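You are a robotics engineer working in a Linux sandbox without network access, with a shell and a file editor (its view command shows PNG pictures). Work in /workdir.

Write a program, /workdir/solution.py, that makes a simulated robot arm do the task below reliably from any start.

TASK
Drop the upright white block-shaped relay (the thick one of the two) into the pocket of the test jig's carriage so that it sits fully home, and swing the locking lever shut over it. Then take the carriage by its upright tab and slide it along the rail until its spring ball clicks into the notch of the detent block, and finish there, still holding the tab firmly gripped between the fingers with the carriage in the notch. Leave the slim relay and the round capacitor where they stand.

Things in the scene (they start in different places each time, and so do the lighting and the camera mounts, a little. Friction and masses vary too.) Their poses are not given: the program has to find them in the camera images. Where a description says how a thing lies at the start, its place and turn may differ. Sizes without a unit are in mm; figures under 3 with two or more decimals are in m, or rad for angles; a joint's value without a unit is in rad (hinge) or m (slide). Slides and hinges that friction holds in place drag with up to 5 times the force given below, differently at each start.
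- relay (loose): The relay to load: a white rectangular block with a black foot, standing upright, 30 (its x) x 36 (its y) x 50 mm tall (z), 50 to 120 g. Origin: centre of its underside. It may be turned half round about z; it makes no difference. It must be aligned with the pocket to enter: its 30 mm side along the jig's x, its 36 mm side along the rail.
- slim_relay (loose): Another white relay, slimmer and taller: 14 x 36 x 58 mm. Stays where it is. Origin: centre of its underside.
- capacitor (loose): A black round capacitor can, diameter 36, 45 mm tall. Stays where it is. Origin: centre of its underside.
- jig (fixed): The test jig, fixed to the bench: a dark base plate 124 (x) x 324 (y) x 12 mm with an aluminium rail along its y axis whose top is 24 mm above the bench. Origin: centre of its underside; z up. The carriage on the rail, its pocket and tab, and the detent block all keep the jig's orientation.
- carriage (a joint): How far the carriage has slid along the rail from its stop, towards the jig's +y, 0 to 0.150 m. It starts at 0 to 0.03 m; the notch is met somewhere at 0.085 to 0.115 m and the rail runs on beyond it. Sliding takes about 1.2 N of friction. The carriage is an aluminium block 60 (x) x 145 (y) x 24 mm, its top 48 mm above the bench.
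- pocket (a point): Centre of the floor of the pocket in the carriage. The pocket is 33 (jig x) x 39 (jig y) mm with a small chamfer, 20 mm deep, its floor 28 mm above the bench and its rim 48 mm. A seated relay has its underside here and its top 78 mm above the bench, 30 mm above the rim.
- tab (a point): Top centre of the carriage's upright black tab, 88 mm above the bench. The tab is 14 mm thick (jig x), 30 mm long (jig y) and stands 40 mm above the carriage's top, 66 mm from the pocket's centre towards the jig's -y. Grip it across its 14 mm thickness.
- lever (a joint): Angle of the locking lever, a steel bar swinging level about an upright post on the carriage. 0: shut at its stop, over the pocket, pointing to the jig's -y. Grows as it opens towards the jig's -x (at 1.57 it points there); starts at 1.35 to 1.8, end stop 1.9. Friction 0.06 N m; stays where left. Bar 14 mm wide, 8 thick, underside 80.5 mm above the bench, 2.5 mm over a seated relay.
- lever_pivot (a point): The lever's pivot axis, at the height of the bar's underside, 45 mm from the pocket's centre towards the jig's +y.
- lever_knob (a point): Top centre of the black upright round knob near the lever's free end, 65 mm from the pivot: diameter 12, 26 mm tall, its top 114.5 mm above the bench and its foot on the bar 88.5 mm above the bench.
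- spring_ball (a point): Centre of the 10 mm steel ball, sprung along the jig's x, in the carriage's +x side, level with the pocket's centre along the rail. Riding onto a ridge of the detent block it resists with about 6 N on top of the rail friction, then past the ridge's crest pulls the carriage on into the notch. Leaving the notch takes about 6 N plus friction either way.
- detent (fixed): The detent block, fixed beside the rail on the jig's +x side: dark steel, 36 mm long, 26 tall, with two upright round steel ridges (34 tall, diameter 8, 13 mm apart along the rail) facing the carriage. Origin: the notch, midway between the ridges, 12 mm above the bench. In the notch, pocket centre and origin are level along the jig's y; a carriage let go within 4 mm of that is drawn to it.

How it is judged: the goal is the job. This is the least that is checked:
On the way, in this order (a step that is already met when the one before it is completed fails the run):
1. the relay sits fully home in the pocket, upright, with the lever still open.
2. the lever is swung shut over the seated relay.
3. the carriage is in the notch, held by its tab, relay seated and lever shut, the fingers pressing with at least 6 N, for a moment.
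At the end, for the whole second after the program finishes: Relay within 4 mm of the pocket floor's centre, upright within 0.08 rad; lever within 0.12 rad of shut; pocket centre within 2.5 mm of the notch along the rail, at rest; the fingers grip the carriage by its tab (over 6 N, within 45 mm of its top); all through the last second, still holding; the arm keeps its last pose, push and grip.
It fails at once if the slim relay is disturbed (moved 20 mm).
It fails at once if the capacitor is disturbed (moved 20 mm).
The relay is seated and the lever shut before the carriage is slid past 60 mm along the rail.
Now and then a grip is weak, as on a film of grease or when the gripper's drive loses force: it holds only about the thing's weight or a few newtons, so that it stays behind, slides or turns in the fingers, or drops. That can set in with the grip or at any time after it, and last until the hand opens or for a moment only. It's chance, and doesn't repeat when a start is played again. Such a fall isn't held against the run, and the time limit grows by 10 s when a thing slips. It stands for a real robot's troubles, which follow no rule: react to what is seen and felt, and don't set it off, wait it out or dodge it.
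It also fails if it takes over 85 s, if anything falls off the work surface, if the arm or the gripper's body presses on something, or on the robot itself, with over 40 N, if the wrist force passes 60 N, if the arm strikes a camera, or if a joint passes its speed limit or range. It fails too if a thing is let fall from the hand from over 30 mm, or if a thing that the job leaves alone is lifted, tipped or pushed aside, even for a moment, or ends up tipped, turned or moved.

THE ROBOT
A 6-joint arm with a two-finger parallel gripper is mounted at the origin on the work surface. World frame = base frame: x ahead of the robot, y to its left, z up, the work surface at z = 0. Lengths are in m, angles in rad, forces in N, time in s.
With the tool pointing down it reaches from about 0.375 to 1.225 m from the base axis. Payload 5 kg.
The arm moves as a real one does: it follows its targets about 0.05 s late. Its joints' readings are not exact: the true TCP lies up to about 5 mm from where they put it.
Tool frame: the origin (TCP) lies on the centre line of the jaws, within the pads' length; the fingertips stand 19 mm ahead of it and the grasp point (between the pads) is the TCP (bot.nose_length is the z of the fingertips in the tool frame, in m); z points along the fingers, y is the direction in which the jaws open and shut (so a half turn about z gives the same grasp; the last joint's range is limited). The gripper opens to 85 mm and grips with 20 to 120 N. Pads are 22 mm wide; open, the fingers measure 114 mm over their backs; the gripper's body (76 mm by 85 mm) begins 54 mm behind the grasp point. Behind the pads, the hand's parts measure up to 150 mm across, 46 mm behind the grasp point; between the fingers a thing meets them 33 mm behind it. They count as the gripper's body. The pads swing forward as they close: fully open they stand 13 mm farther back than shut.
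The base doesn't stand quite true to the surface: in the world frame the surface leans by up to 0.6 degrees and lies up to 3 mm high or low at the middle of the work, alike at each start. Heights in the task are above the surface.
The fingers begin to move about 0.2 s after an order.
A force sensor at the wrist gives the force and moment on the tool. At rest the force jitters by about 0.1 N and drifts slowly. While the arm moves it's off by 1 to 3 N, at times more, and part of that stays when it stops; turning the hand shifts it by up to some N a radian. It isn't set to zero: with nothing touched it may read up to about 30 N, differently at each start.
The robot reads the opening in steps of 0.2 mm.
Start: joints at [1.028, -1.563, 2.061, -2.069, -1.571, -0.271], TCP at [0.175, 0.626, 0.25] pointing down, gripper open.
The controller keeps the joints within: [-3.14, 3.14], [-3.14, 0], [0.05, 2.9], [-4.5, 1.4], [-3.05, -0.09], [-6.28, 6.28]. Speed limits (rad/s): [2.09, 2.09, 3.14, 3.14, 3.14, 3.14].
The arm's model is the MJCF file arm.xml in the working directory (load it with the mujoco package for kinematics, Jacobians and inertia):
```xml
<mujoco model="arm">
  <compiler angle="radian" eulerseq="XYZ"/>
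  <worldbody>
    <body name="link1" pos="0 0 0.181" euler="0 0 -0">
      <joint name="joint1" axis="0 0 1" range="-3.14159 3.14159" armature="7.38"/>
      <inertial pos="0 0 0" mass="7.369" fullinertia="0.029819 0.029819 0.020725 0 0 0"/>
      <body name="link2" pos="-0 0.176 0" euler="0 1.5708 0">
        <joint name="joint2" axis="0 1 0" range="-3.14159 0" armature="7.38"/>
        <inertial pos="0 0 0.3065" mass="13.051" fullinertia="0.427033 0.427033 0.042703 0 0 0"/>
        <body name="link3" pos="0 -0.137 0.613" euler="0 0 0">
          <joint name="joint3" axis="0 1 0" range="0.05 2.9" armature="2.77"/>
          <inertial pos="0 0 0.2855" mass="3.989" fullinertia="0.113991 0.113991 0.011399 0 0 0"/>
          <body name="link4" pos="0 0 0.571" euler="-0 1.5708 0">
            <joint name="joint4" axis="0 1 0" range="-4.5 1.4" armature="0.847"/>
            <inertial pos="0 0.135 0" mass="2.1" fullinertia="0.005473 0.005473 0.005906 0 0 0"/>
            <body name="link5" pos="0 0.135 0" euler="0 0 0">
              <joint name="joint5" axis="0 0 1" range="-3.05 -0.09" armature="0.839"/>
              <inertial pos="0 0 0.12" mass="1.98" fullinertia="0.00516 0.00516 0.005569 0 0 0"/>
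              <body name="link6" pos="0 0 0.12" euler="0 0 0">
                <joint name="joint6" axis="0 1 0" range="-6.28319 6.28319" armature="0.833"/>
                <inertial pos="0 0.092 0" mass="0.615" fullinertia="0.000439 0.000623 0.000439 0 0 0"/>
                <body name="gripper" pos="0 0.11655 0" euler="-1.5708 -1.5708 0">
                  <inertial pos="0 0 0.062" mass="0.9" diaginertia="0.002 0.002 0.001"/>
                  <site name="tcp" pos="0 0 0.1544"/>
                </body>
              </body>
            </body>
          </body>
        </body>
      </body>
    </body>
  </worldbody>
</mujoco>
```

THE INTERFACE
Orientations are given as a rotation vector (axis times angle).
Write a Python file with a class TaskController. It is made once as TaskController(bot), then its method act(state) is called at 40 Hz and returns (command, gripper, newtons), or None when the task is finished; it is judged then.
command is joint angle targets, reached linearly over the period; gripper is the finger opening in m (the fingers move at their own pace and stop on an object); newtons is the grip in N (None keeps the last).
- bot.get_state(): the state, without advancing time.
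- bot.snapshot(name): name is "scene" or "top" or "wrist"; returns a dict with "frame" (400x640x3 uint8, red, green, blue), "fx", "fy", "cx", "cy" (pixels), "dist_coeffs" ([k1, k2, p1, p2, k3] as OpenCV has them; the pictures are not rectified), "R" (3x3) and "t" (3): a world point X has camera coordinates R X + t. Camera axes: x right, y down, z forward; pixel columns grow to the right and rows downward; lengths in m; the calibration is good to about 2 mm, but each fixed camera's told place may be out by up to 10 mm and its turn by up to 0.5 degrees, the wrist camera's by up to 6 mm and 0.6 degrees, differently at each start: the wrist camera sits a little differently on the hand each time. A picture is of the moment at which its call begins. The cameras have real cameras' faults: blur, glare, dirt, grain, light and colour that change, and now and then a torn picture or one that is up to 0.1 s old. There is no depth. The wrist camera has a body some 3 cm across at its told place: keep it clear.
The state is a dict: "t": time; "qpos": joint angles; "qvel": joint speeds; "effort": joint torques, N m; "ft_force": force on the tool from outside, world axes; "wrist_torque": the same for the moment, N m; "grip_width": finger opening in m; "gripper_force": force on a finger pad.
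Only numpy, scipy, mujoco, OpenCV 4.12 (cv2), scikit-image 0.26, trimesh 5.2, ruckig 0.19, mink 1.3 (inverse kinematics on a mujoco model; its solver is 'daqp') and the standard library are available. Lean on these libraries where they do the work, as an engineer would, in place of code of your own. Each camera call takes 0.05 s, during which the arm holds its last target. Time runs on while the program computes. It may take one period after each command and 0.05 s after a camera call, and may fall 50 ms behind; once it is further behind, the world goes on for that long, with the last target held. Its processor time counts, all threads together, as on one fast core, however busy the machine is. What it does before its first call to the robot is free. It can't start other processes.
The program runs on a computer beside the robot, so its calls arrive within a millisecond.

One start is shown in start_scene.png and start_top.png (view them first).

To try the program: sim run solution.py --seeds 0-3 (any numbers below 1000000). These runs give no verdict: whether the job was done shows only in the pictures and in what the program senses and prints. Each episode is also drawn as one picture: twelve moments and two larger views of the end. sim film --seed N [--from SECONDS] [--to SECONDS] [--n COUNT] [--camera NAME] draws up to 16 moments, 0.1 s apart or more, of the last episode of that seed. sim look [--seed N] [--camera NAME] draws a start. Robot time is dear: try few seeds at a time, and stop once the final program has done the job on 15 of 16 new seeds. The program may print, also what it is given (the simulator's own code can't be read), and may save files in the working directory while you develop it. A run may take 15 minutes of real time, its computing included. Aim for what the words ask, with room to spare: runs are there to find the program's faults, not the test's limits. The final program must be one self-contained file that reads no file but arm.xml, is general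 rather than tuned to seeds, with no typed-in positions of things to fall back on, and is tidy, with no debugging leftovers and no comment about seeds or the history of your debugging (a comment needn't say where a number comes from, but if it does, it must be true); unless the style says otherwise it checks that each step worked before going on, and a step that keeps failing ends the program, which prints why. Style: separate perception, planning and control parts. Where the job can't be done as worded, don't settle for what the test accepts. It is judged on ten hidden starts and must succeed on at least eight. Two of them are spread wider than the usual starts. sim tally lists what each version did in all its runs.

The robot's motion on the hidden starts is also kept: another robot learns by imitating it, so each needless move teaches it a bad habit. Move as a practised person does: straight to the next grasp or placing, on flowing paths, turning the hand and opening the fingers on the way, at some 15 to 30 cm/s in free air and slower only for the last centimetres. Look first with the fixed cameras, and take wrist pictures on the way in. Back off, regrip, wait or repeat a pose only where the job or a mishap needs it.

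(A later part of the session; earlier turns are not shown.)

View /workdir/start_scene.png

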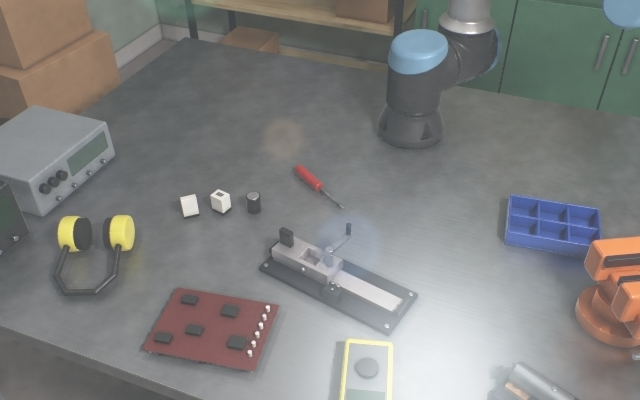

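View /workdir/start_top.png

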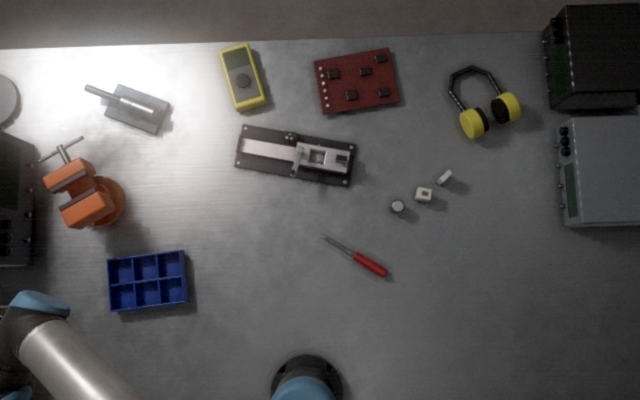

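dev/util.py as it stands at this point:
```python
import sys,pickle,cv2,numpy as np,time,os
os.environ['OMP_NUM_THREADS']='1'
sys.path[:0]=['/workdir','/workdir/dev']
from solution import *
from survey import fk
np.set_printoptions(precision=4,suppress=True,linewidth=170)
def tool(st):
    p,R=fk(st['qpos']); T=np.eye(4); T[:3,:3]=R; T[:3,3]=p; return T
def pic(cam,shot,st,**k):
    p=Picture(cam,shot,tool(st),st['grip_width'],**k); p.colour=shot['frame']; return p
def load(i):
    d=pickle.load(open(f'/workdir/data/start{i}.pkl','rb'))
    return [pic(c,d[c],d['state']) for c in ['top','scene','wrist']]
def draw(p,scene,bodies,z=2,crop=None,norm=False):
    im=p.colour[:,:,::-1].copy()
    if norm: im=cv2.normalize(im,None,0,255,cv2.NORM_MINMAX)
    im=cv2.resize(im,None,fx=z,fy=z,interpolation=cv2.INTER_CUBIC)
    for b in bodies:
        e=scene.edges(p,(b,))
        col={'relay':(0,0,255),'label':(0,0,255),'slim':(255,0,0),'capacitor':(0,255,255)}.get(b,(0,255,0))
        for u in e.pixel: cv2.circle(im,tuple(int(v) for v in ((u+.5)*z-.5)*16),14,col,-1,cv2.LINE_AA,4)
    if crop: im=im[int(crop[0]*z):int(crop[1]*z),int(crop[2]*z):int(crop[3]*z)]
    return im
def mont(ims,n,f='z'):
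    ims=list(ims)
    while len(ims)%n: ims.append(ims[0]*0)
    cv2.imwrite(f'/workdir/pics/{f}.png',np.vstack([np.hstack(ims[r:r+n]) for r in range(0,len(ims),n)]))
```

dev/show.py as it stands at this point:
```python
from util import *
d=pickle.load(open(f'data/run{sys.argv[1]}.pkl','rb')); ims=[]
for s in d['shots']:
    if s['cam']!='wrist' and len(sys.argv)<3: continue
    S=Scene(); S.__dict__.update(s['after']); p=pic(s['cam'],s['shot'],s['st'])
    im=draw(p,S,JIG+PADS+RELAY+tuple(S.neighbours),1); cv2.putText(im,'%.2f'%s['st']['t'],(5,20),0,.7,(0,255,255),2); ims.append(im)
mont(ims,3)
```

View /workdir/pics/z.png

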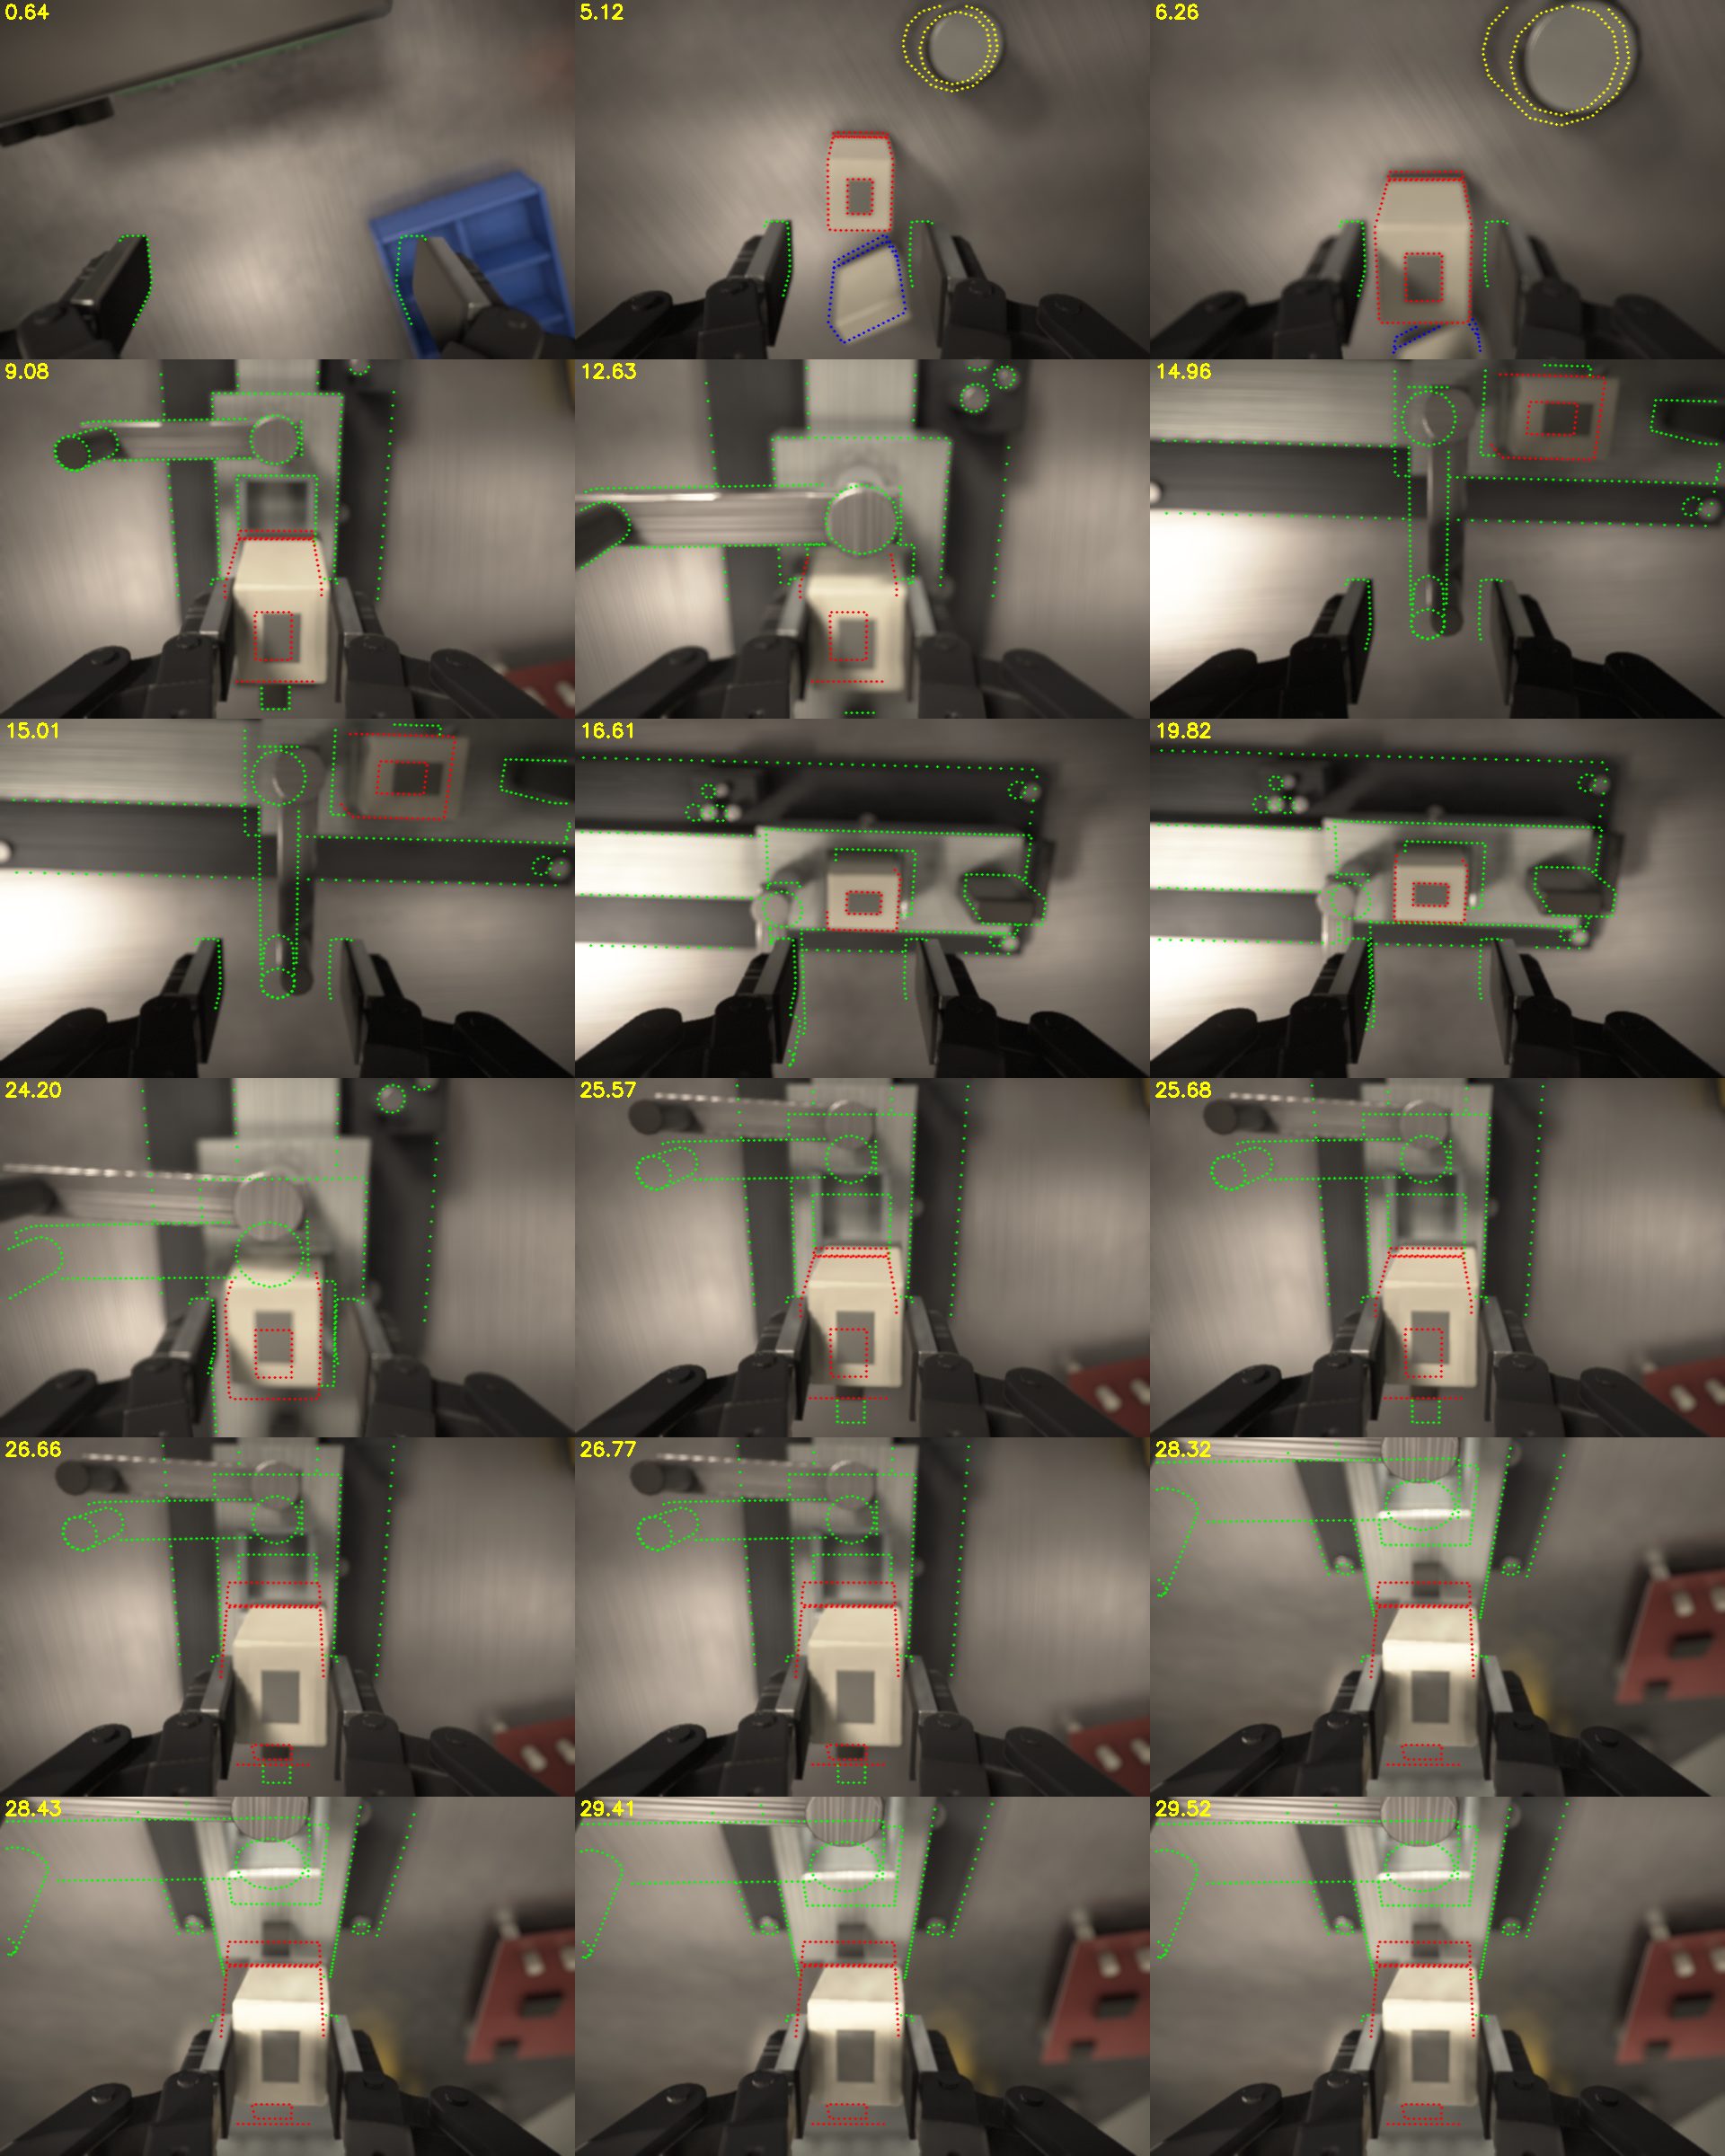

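```bash
cd /workdir && export OMP_NUM_THREADS=1; ls data; cat > dev/t7.py <<'P'
from util import *
import glob,re
def search(S,pictures):
    slides=np.c_[grid(0.009,0.0006),np.zeros(31*31)]
    best=(-9,)
    for z in np.arange(-0.0075,0.008,0.0015):
        S['wrist']=(0,0,z,0,0,0); score=0
        for p in pictures:
            at=S.seen_by(p,PADS)['pad'][:3,3]
            sh=p.project(at+slides)-p.project(at)
            score=score+p.agreement(S.edges(p,PADS),sh)/len(pictures)
        k=np.argmax(score); best=max(best,(score[k],*slides[k,:2],z))
    return best
for f in sorted(glob.glob('data/run*.pkl'),key=lambda f:int(re.findall(r'\d+',f)[0])):
    d=pickle.load(open(f,'rb')); w=[s for s in d['shots'] if s['cam']=='wrist']
    ps=[pic('wrist',w[0]['shot'],w[0]['st'],brightest=True),pic('wrist',w[1]['shot'],w[1]['st'])]
    S0=Scene(); S0.__dict__.update(w[-1]['after'])
    print(f,'final',(S0['wrist']*1e3).round(1))
    for name,use in (('first',ps[:1]),('second',ps[1:]),('both',ps)):
        S=Scene(); t=time.time(); b=search(S,use); t=time.time()-t
        S['wrist']=(*b[1:],0,0,0); sh=[]
        for p in use[::-1]: sh+=list(S.fit(p,PADS).values())
        print('   ',name,np.round(b[0],2),(np.array(b[1:])*1e3).round(1),(S['wrist']*1e3).round(1),np.round(sh,2),'%.3f'%t)
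P
python dev/t7.py
```

```text
ba.pkl
drop10.pkl
drop11.pkl
drop9.pkl
run0.pkl
run1.pkl
run10.pkl
run11.pkl
run12.pkl
run13.pkl
run14.pkl
run15.pkl
run16.pkl
run17.pkl
run18.pkl
run19.pkl
run2.pkl
run3.pkl
run4.pkl
run5.pkl
run6.pkl
run7.pkl
run8.pkl
run9.pkl
start0.pkl
start1.pkl
start10.pkl
start11.pkl
start12.pkl
start13.pkl
start14.pkl
start15.pkl
start16.pkl
start17.pkl
start18.pkl
start19.pkl
start2.pkl
start3.pkl
start4.pkl
start5.pkl
start6.pkl
start7.pkl
start8.pkl
start9.pkl
survey.pkl
data/run0.pkl final [ 1.6  4.8 -1.3  3.4 -3.6 -5.8]
    first 0.61 [ 1.2  4.8 -1.5] [ 1.5  4.4 -1.  -0.1 -1.8 -3.5] [0.83 0.92] 0.037
    second 0.45 [ 1.2  4.8 -1.5] [ 1.2  4.3 -1.7  0.1 -0.4 -2.3] [0.75 0.89] 0.032
    both 0.53 [ 1.2  4.8 -1.5] [ 1.5  4.4 -1.1  0.1 -2.  -4.1] [0.75 0.89 0.83 0.92] 0.062
data/run1.pkl final [-4.2  3.4 -0.3  1.1 -3.2 -2.6]
    first 0.57 [-4.8  3.6 -0. ] [-4.7  3.4 -0.1  0.2 -0.4 -2.3] [0.74 0.92] 0.037
    second 0.53 [-4.8  3.6 -0. ] [-4.7  3.4 -0.1  0.  -0.3 -1.4] [0.85 0.81] 0.034
    both 0.55 [-4.8  3.6 -0. ] [-4.6  3.3 -0.1  0.  -0.7 -2.7] [0.85 0.81 0.74 0.92] 0.065
data/run2.pkl final [0.  5.3 2.1 3.1 2.3 2.3]
    first 0.51 [0.  5.4 3. ] [0.2 4.9 2.3 0.2 1.4 4.1] [0.81 0.89] 0.033
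    second 0.43 [0.6 5.4 3. ] [0.3 4.8 2.3 0.1 0.3 1.9] [0.74 0.87] 0.032
    both 0.47 [0.  5.4 3. ] [0.2 4.9 2.3 0.5 1.3 4.2] [0.74 0.87 0.81 0.89] 0.067
data/run3.pkl final [ 0.6  1.2 -2.7  0.6 -6.9 -2.7]
    first 0.49 [-0.6  1.8 -1.5] [-0.2  1.2 -2.5 -0.2 -1.1 -1.8] [0.78 0.87] 0.023
    second 0.38 [ 0.   0.6 -6. ] [-0.4  1.  -3.3  0.  -0.5 -0.2] [0.31 0.89] 0.020
    both 0.43 [ 0.   1.2 -3. ] [-0.2  1.1 -2.6  0.1 -2.  -2.3] [0.31 0.89 0.78 0.87] 0.042
data/run4.pkl final [-0.4 -1.6  4.1 -0.1 -1.8 -7.1]
    first 0.53 [-0.6 -1.2  4.5] [-0.5 -1.5  4.3 -0.1 -1.  -5.2] [0.76 0.88] 0.047
    second 0.48 [-0.6 -1.8  4.5] [-0.5 -1.7  3.7 -0.2 -0.  -1.1] [0.89 0.7 ] 0.040
    both 0.5 [-0.6 -1.2  4.5] [-0.5 -1.5  4.2 -0.  -1.  -4.9] [0.89 0.7  0.73 0.88] 0.087
data/run5.pkl final [ 1.5 -3.5  1.1  3.3 -3.2  3.4]
    first 0.57 [ 0.6 -4.2  1.5] [ 0.9 -4.   1.4 -0.2  0.7  2.5] [0.77 0.91] 0.046
    second 0.45 [ 1.2 -3.6  3. ] [ 1.  -3.9  1.  -0.1 -0.1  0.5] [0.88 0.78] 0.044
    both 0.51 [ 0.6 -4.2  1.5] [ 0.9 -4.   1.3 -0.7  0.8  2.7] [0.88 0.78 0.77 0.91] 0.080
data/run6.pkl final [ 2.   1.9 -4.  -1.  -5.9 -5.1]
    first 0.47 [ 1.2  2.4 -4.5] [ 1.4  2.1 -4.   0.2 -1.4 -3.6] [0.74 0.91] 0.031
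    second 0.39 [ 1.2  2.4 -4.5] [ 1.2  2.2 -4.1  0.2 -0.3 -0.5] [0.61 0.79] 0.023
    both 0.43 [ 1.2  2.4 -4.5] [ 1.4  2.1 -4.  -0.3 -1.8 -3.5] [0.61 0.79 0.74 0.91] 0.043
data/run7.pkl final [-2.5  1.2 -1.3 -1.5  0.6 -5.2]
    first 0.56 [-2.4  1.8 -1.5] [-2.2  1.4 -1.1 -0.3 -0.7 -1.9] [0.9 0.9] 0.023
    second 0.39 [-1.8  1.8 -6. ] [-2.1  1.5 -1.9  0.4 -0.4  0.3] [0.41 0.9 ] 0.032
    both 0.47 [-2.4  1.8 -1.5] [-2.1  1.4 -1.2 -0.4 -1.1 -2.1] [0.41 0.9  0.9  0.9 ] 0.052
data/run8.pkl final [-2.4  2.3 -0.6 -1.8 -1.3  3.6]
    first 0.42 [-3.  3. -0.] [-2.9  2.7 -0.4 -0.1  1.6  3.3] [0.67 0.89] 0.022
    second 0.55 [-3.   2.4 -1.5] [-2.7  2.5 -1.  -0.   0.6  2.9] [0.84 0.89] 0.021
    both 0.48 [-3.  3. -0.] [-2.8  2.7 -0.5  0.3  1.6  4.5] [0.84 0.89 0.67 0.89] 0.056
data/run9.pkl final [ 2.6  2.1 -1.5  6.5 -4.8 -0.3]
    first 0.46 [ 1.8  1.8 -1.5] [ 1.8  1.3 -1.2  0.3  0.3  0.4] [0.77 0.89] 0.031
    second 0.51 [ 1.8  1.8 -0. ] [ 1.8  1.2 -1.   0.1  0.   0.1] [0.85 0.89] 0.033
    both 0.49 [ 1.8  1.2 -1.5] [ 1.8  1.3 -1.2  0.2 -0.1 -0. ] [0.85 0.89 0.77 0.89] 0.067
data/run10.pkl final [-3.7  3.6  3.6  2.3 -5.6 -4.4]
    first 0.61 [-4.2  3.6  3. ] [-4.3  3.4  3.9  0.  -1.3 -2.7] [0.91 0.91] 0.034
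    second 0.34 [-4.8  3.   1.5] [-4.6  2.8  0.9 -0.  -0.  -1.4] [0.79 0.17] 0.032
    both 0.47 [-4.2  3.6  3. ] [-4.3  3.4  3.7  0.3 -0.9 -3.5] [0.79 0.17 0.91 0.91] 0.067
data/run11.pkl final [0.7 5.1 3.  2.  3.5 0.8]
    first 0.58 [1.2 5.4 3. ] [1.1 4.8 3.3 0.2 1.5 3. ] [0.81 0.91] 0.035
    second 0.51 [1.2 5.4 4.5] [1.2 4.9 3.1 0.1 0.1 1.5] [0.69 0.9 ] 0.032
    both 0.54 [1.2 4.8 3. ] [ 1.1  4.8  3.2 -0.3  1.   2.9] [0.69 0.9  0.81 0.91] 0.065
data/run12.pkl final [ 0.1  0.  -4.3  1.6 -6.8  1.3]
    first 0.45 [-1.2  0.  -4.5] [-1.  -0.1 -3.9  0.1 -0.8 -0.7] [0.73 0.9 ] 0.034
    second 0.47 [-1.2  0.  -4.5] [-1.1 -0.1 -4.7  0.  -0.  -0.4] [0.89 0.84] 0.020
    both 0.46 [-1.2  0.  -4.5] [-0.9 -0.1 -4.1 -0.2 -0.7 -0.3] [0.89 0.84 0.73 0.9 ] 0.039
data/run13.pkl final [ 2.4  2.1 -2.6  3.4  0.9  0.8]
    first 0.54 [ 2.4  1.8 -1.5] [ 2.4  1.6 -2.2  0.1  1.   1.9] [0.74 0.91] 0.040
    second 0.62 [ 2.4  1.2 -3. ] [ 2.4  1.4 -3.3 -0.1  0.4  1.4] [0.91 0.86] 0.036
    both 0.58 [ 2.4  1.8 -1.5] [ 2.4  1.7 -2.4  0.6  0.8  1.9] [0.91 0.86 0.74 0.91] 0.077
data/run14.pkl final [ 1.7  4.  -0.5  3.9 -5.6  0.8]
    first 0.51 [ 0.6  4.2 -0. ] [ 0.8  3.5 -0.1  0.  -0.3 -0.7] [0.78 0.89] 0.042
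    second 0.48 [ 0.6  3.6 -1.5] [ 0.7  3.3 -1.4  0.  -0.  -0.4] [0.89 0.72] 0.028
    both 0.49 [ 0.6  3.6 -0. ] [ 0.8  3.5 -0.3  0.2 -0.7 -1.3] [0.89 0.73 0.78 0.89] 0.057
data/run15.pkl final [-4.8 -0.2 -3.7 -7.2 -7.7  0.2]
    first 0.58 [-6.   0.6 -4.5] [-5.9  0.8 -3.8 -0.3 -0.7 -0.5] [0.78 0.91] 0.030
    second 0.58 [-6.   1.2 -3. ] [-6.   1.  -4.1 -0.1 -0.  -0.5] [0.89 0.8 ] 0.020
    both 0.58 [-6.   1.2 -3. ] [-5.9  0.8 -3.9 -1.1 -0.6 -0.1] [0.89 0.8  0.78 0.91] 0.046
data/run16.pkl final [-1.5  4.4 -2.2 -1.5  0.4  2.4]
    first 0.43 [-1.8  4.8 -1.5] [-1.6  4.6 -2.  -0.   0.8  1.8] [0.76 0.87] 0.043
    second 0.45 [-1.8  4.8 -3. ] [-1.6  4.6 -2.6  0.   0.3  0.9] [0.86 0.85] 0.041
    both 0.44 [-1.8  4.8 -1.5] [-1.6  4.6 -2.1 -0.3  0.8  2. ] [0.86 0.85 0.76 0.87] 0.088
data/run17.pkl final [-4.1  0.1  3.7  3.8 -0.4  2. ]
    first 0.37 [-4.8  0.   6. ] [-4.4  0.   5.3  0.4 -0.5  0.1] [0.48 0.9 ] 0.049
    second 0.41 [-1.2 -1.8 -6. ] [-1.6 -1.7 -5.1 -0.   0.1  2.3] [0.44 0.91] 0.042
    both 0.37 [-1.8 -1.8 -4.5] [-1.7 -1.7 -4.2 -0.6  1.1  4.5] [0.44 0.91 0.43 0.9 ] 0.086
data/run18.pkl final [ 1.   5.3 -2.9  1.6 -4.1  2.5]
    first 0.41 [ 0.   5.4 -3. ] [ 0.2  5.1 -2.8  0.   1.1  2.5] [0.74 0.87] 0.052
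    second 0.3 [-0.6  4.8 -7.5] [-0.4  4.3 -8.   0.1 -0.3 -0.5] [0.78 0.14] 0.046
    both 0.34 [ 0.   5.4 -3. ] [ 0.2  5.1 -2.8 -0.2  1.1  2.6] [0.81 0.19 0.74 0.87] 0.103
data/run19.pkl final [-3.1  3.2  0.3  7.1 -2.5  4.4]
    first 0.48 [-3.6  2.4  1.5] [-3.6  2.3  0.7 -0.   0.8  4.6] [0.88 0.89] 0.038
    second 0.49 [-3.6  2.4 -0. ] [-3.7  2.2  0.1  0.   0.4  1. ] [0.88 0.73] 0.036
    both 0.48 [-3.6  2.4  1.5] [-3.7  2.3  0.6 -0.1  1.   4.1] [0.88 0.73 0.88 0.89] 0.066
```

```bash
cd /workdir && export OMP_NUM_THREADS=1; cat > dev/t8.py <<'P'
exec(open('dev/t7.py').read().split('for f in')[0])
ims=[]
for n in (17,18,10,3):
    d=pickle.load(open(f'data/run{n}.pkl','rb')); w=[s for s in d['shots'] if s['cam']=='wrist']
    ps=[pic('wrist',w[0]['shot'],w[0]['st'],brightest=True),pic('wrist',w[1]['shot'],w[1]['st'])]
    S=Scene(); b=search(S,ps); S['wrist']=(*b[1:],0,0,0)
    for p in ps[::-1]: S.fit(p,PADS)
    for p in ps: ims.append(draw(p,S,PADS,2,(220,400,90,550),norm=True))
mont(ims,2)
P
python dev/t8.py
```

View /workdir/pics/z.png

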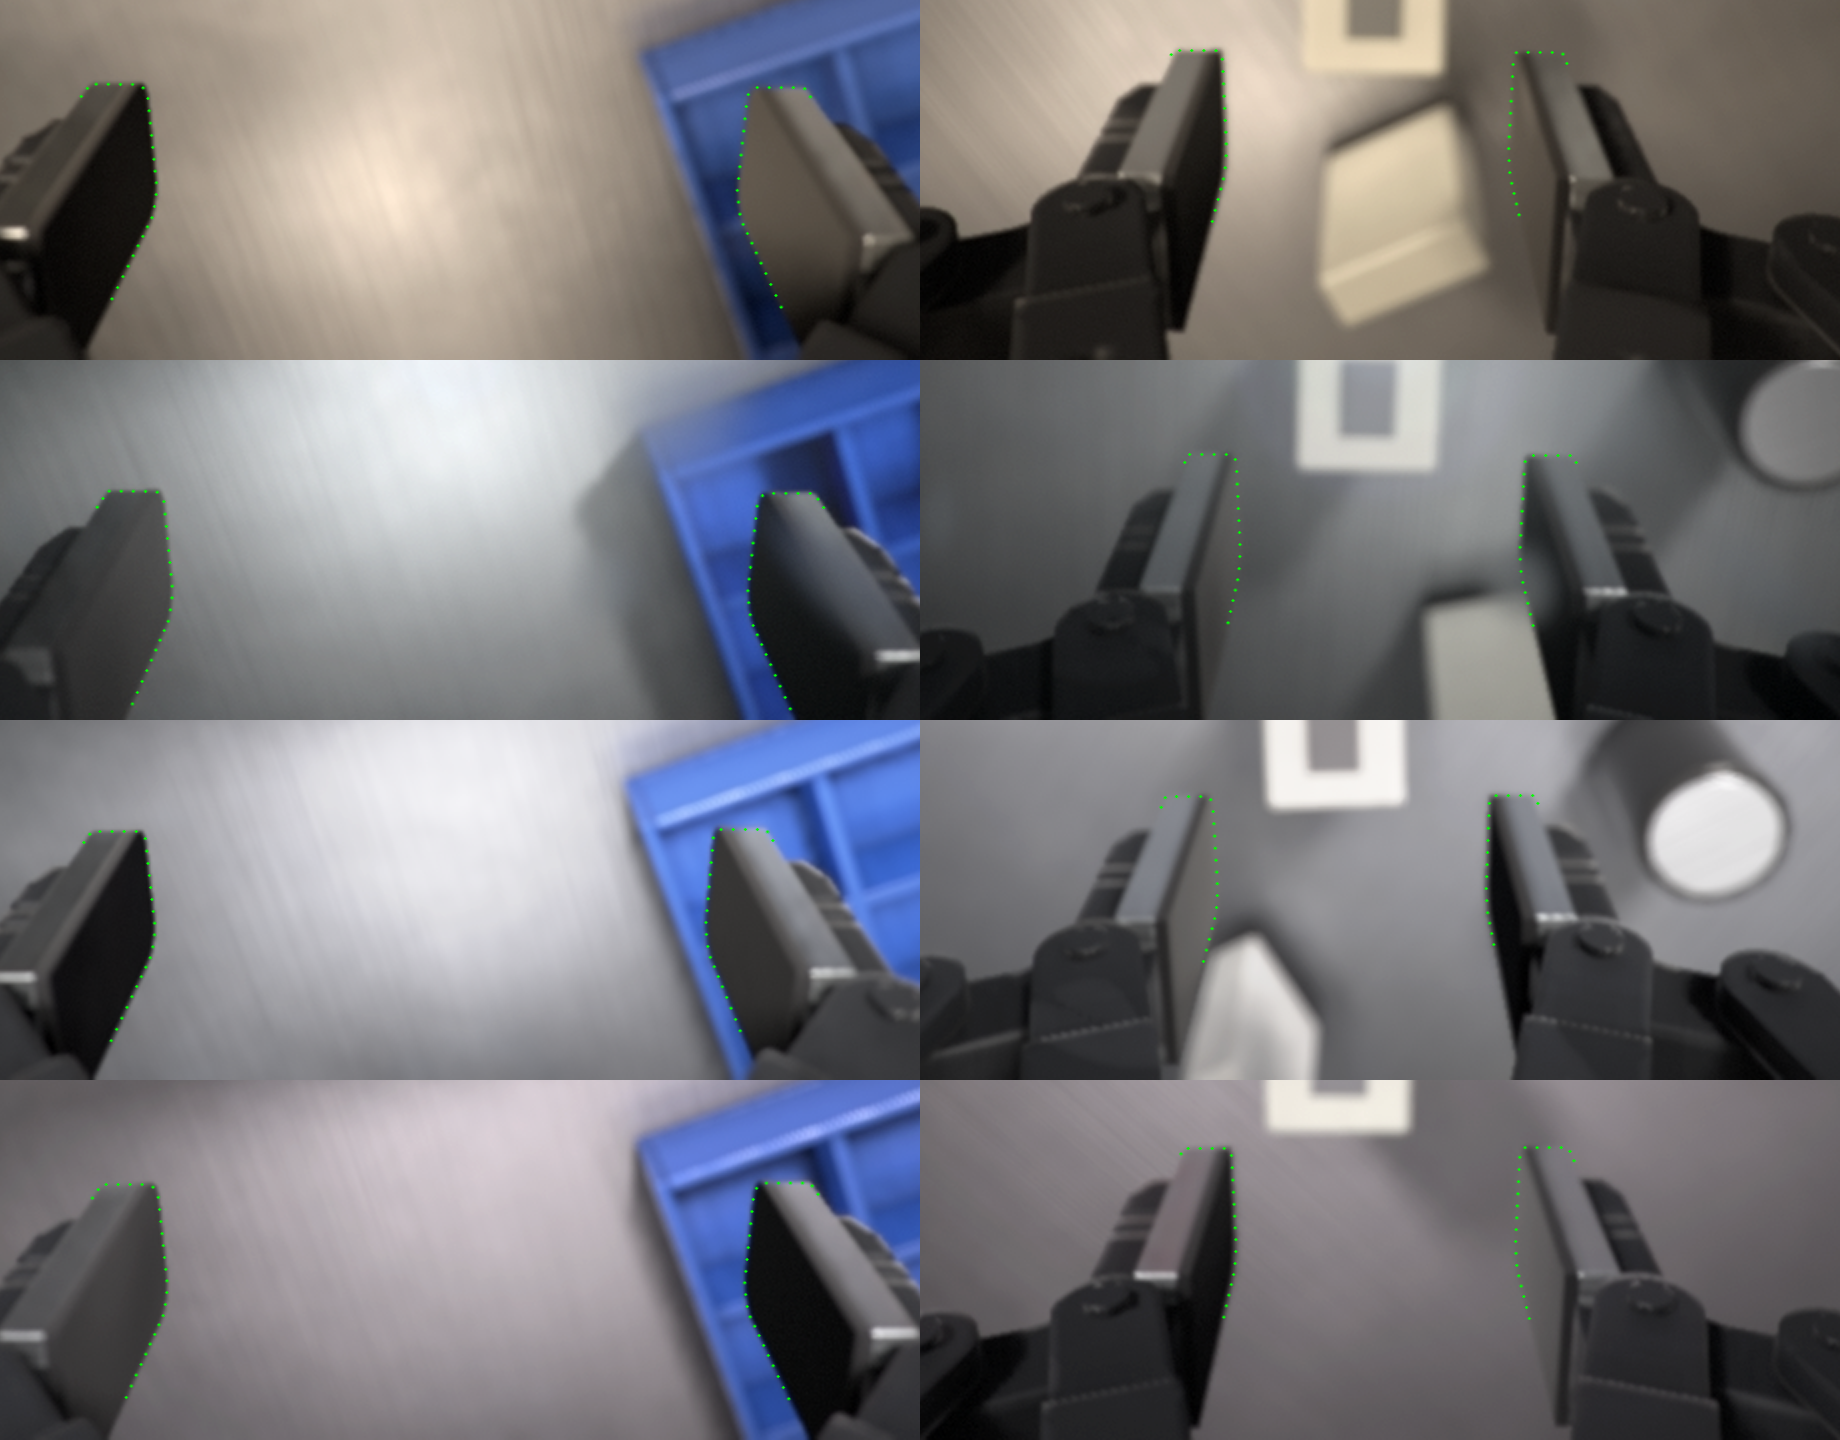

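```bash
cd /workdir && export OMP_NUM_THREADS=1; cat > dev/t8.py <<'P'
exec(open('dev/t7.py').read().split('for f in')[0])
for n in range(20):
    d=pickle.load(open(f'data/start{n}.pkl','rb')); out=[]
    for k in (0,1,2):
        sh=dict(d['wrist']); f=sh['frame'].astype(np.float32)
        g=(f.max(2)+k*np.ptp(f,axis=2))/(1+k/2); sh['frame']=np.repeat(np.clip(g,0,255).astype(np.uint8)[...,None],3,2)
        p=pic('wrist',sh,d['state']); S=Scene(); b=search(S,[p]); S['wrist']=(*b[1:],0,0,0)
        s=S.fit(p,PADS); out.append('%s %s'%((S['wrist'][:3]*1e3).round(1),np.round(list(s.values()),2)))
    print(n,*out,sep=' | ')
for n in range(20):
    d=pickle.load(open(f'data/run{n}.pkl','rb'))
    L=[(l['t'],l['gripper_force']) for l in d['log'] if l['opening']==0]
    weak=[(round(t,1),round(g)) for i,(t,g) in enumerate(L[:-6]) if 1<g<30 and abs(L[i+6][1]-g)<1]
    if weak: print(n,weak[::8])
P
python dev/t8.py; sed -n '/seed 19/,$p' /tmp/o.txt | head -60; python dev/show.py 19
```

View /workdir/pics/z.png

```text
0 | [ 1.5  4.4 -1. ] [0.83 0.92] | [ 1.4  4.4 -0.9] [0.92 0.92] | [ 1.4  4.3 -1. ] [0.92 0.92]
1 | [-4.6  3.4 -0.1] [0.74 0.92] | [-4.6  3.3 -0.2] [0.84 0.92] | [-4.6  3.3 -0.2] [0.92 0.91]
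2 | [0.3 4.9 2.3] [0.81 0.89] | [0.3 4.9 2.3] [0.82 0.88] | [0.2 4.9 2.3] [0.92 0.88]
3 | [-0.2  1.1 -2.5] [0.78 0.87] | [-0.2  1.1 -2.5] [0.85 0.87] | [-0.2  1.1 -2.5] [0.85 0.87]
4 | [-0.4 -1.6  4.1] [0.73 0.88] | [-0.4 -1.6  4.1] [0.77 0.88] | [-0.4 -1.6  4.1] [0.82 0.87]
5 | [ 0.9 -4.1  1.3] [0.77 0.91] | [ 0.9 -4.1  1.3] [0.77 0.91] | [ 0.9 -4.1  1.3] [0.81 0.91]
6 | [ 1.3  2.  -4.1] [0.74 0.91] | [ 1.3  2.1 -3.9] [0.91 0.91] | [ 1.3  2.1 -3.9] [0.92 0.91]
7 | [-2.2  1.4 -1.3] [0.9 0.9] | [-2.2  1.3 -1.3] [0.92 0.9 ] | [-2.2  1.3 -1.3] [0.92 0.9 ]
8 | [-2.9  2.6 -0.5] [0.68 0.9 ] | [-2.8  2.6 -0.5] [0.88 0.9 ] | [-2.8  2.6 -0.5] [0.91 0.9 ]
9 | [ 1.9  1.2 -1.4] [0.74 0.89] | [ 1.9  1.2 -1.4] [0.78 0.89] | [ 1.9  1.2 -1.4] [0.78 0.89]
10 | [-4.2  3.4  3.7] [0.91 0.91] | [-4.3  3.4  3.7] [0.92 0.91] | [-4.3  3.3  3.7] [0.92 0.91]
11 | [1.1 4.8 3.2] [0.77 0.91] | [1.1 4.8 3.1] [0.81 0.91] | [1.1 4.7 3. ] [0.92 0.9 ]
12 | [-1.  -0.1 -4.1] [0.73 0.9 ] | [-0.9 -0.1 -4.1] [0.77 0.9 ] | [-0.9 -0.1 -4.1] [0.78 0.9 ]
13 | [ 2.4  1.6 -2.4] [0.74 0.91] | [ 2.4  1.6 -2.5] [0.78 0.91] | [ 2.4  1.6 -2.5] [0.81 0.91]
14 | [ 0.8  3.5 -0.3] [0.78 0.89] | [ 0.8  3.5 -0.2] [0.84 0.88] | [ 0.8  3.5 -0.2] [0.85 0.87]
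15 | [-5.9  0.8 -4. ] [0.78 0.91] | [-5.9  0.8 -4. ] [0.82 0.91] | [-5.9  0.7 -4. ] [0.91 0.91]
16 | [-1.6  4.6 -2.2] [0.76 0.87] | [-1.6  4.6 -2.2] [0.8  0.87] | [-1.6  4.6 -2.2] [0.91 0.88]
17 | [-4.5  0.1  5.5] [0.45 0.9 ] | [-1.9 -1.6 -3.9] [0.87 0.9 ] | [-1.9 -1.6 -3.9] [0.9 0.9]
18 | [ 0.2  5.1 -2.9] [0.73 0.87] | [ 0.2  5.1 -2.9] [0.74 0.86] | [ 0.2  5.1 -2.9] [0.83 0.86]
19 | [-3.7  2.2  0.6] [0.86 0.88] | [-3.7  2.2  0.6] [0.92 0.88] | [-3.7  2.2  0.5] [0.92 0.88]
1 [(7.1, 20), (7.3, 19), (7.5, 19), (7.7, 19), (7.9, 19), (8.1, 19), (8.3, 19), (8.5, 19), (8.7, 19), (8.9, 19), (9.1, 19), (9.3, 19), (9.5, 19), (9.8, 19), (10.0, 19), (10.2, 19), (10.4, 19)]
12 [(6.4, 5)]
17 [(6.9, 16), (7.1, 16), (7.3, 16), (7.5, 16), (7.7, 16), (7.9, 16), (8.1, 16), (8.3, 16), (8.5, 16), (8.7, 16), (8.9, 16), (9.1, 16), (9.4, 16), (9.6, 16), (9.8, 16), (10.0, 16), (10.2, 16)]
18 [(7.5, 13), (7.7, 12), (7.9, 12), (8.1, 12), (8.3, 12), (8.5, 12), (8.7, 12), (8.9, 12), (9.2, 12), (9.4, 12), (9.6, 12), (9.8, 12), (10.0, 12), (10.2, 12), (10.4, 12), (10.6, 12), (10.8, 12)]
seed 19: ran (28.8 s, 0.5 s of it while the program computed)
  peaks (forces smoothed over 0.04 s; joint_speed as a share of its limit): {'wrist_N': 9.97, 'joint_speed': 0.56}
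  printed:
    0.40    find_relay 0.5190
    0.40    slim 0.4361 [-0.0855  0.186 ]
    0.45    capacitor 0.1038 [ 0.178  -0.0415]
    0.50    cal [0.8830 0.8876]
    5.67    cal [0.8779 0.7356]
    5.67    see_standing {rela=0.74 labe=0.91}
    10.47    see_held {rela=0.84 labe=0.92}
    10.47    see_jig {carr=0.64 jig=0.67 leve=0.60 dete=0.00} 0.0027 1.6804 0.1066
    12.22 contact 0.0010
    12.30    see_held {rela=0.79 labe=0.89}
    12.30 depth 0.0192
    14.65    see_jig {carr=0.48 jig=0.71 leve=0.64 dete=0.00} 0.0022 1.6851 0.1066
    14.65    see_seated 0.8725
    16.90 swung -0.0166 [-5.7618 -0.4812  2.7448] 0.0102 44.9571
    17.20    see_jig {carr=0.76 jig=0.66 leve=0.47 dete=0.00} 0.0024 -0.0016 0.1067
    18.30    see_jig {carr=0.70 jig=0.73 leve=0.55 dete=0.00} 0.0025 -0.0011 0.1067
    18.93 INJECT ('tab', 0.01, 'grease')
    19.18 slid False 0.0723 0.0000 0.0144 0.0000
    19.45    see_jig {carr=0.63 jig=0.64 leve=0.58 dete=0.00} 0.0350 -0.0006 0.1067
    19.45 end -0.0717 [ 0.0004  0.0006 -0.0003  0.0001 -0.0009  0.0001] [-6.5138  1.0941 10.4933] 99.8265
    slide: the carriage is not in the notch with its lever shut
    19.77    see_jig {carr=0.53 jig=0.63 leve=0.32 dete=0.00} 0.0144 -0.0056 0.1067
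    20.43    see_jig {carr=0.49 jig=0.64 leve=0.15 dete=0.00} 0.0143 -0.0056 0.1067
    22.93 slid False -0.0049 4.1911 0.0126 51.4244
    23.00    see_jig {carr=0.57 jig=0.61 leve=0.31 dete=0.77} 0.0944 -0.0054 0.1064
    23.00 end -0.0121 [-0.0053 -0.0167 -0.0004 -0.0003 -0.0004  0.0004] [ 0.492  -2.8078  0.7332] 51.4182
    slide: the carriage is not in the notch with its lever shut
    23.40    see_jig {carr=0.43 jig=0.58 leve=0.15 dete=0.75} 0.0804 0.2735 0.1064
    23.45    see_jig {carr=0.40 jig=0.54 leve=0.12 dete=0.76} 0.1127 0.3559 0.1064
    take_stock: the lever and the carriage are not to be seen
    24.48    see_jig {carr=0.76 jig=0.72 leve=0.61 dete=0.84} 0.1325 0.0012 0.1064
    25.75    see_jig {carr=0.66 jig=0.57 leve=0.54 dete=0.78} 0.1326 0.0006 0.1064
    27.35 slid True -0.0005 10.1041 0.0130 53.4258
    27.50    see_jig {carr=0.60 jig=0.58 leve=0.55 dete=0.75} 0.1060 0.0004 0.1064
    27.50 end -0.0004 [ 0.0002  0.0003 -0.0002 -0.0001 -0.0001 -0.0001] [1.0144 2.3362 0.2198] 53.4668
    saved /workdir/data/tmp_13691_2441767.pkl
seed 12 drawn, picture: /workdir/pics/film_54_12.png
seed 13 drawn, picture: /workdir/pics/film_54_13.png
seed 14 drawn, picture: /workdir/pics/film_54_14.png
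seed 15 drawn, picture: /workdir/pics/film_54_15.png
seed 16 drawn, picture: /workdir/pics/film_54_16.png
seed 17 drawn, picture: /workdir/pics/film_54_17.png
seed 18 drawn, picture: /workdir/pics/film_54_18.png
seed 19 drawn, picture: /workdir/pics/film_54_19.png
8 run
```

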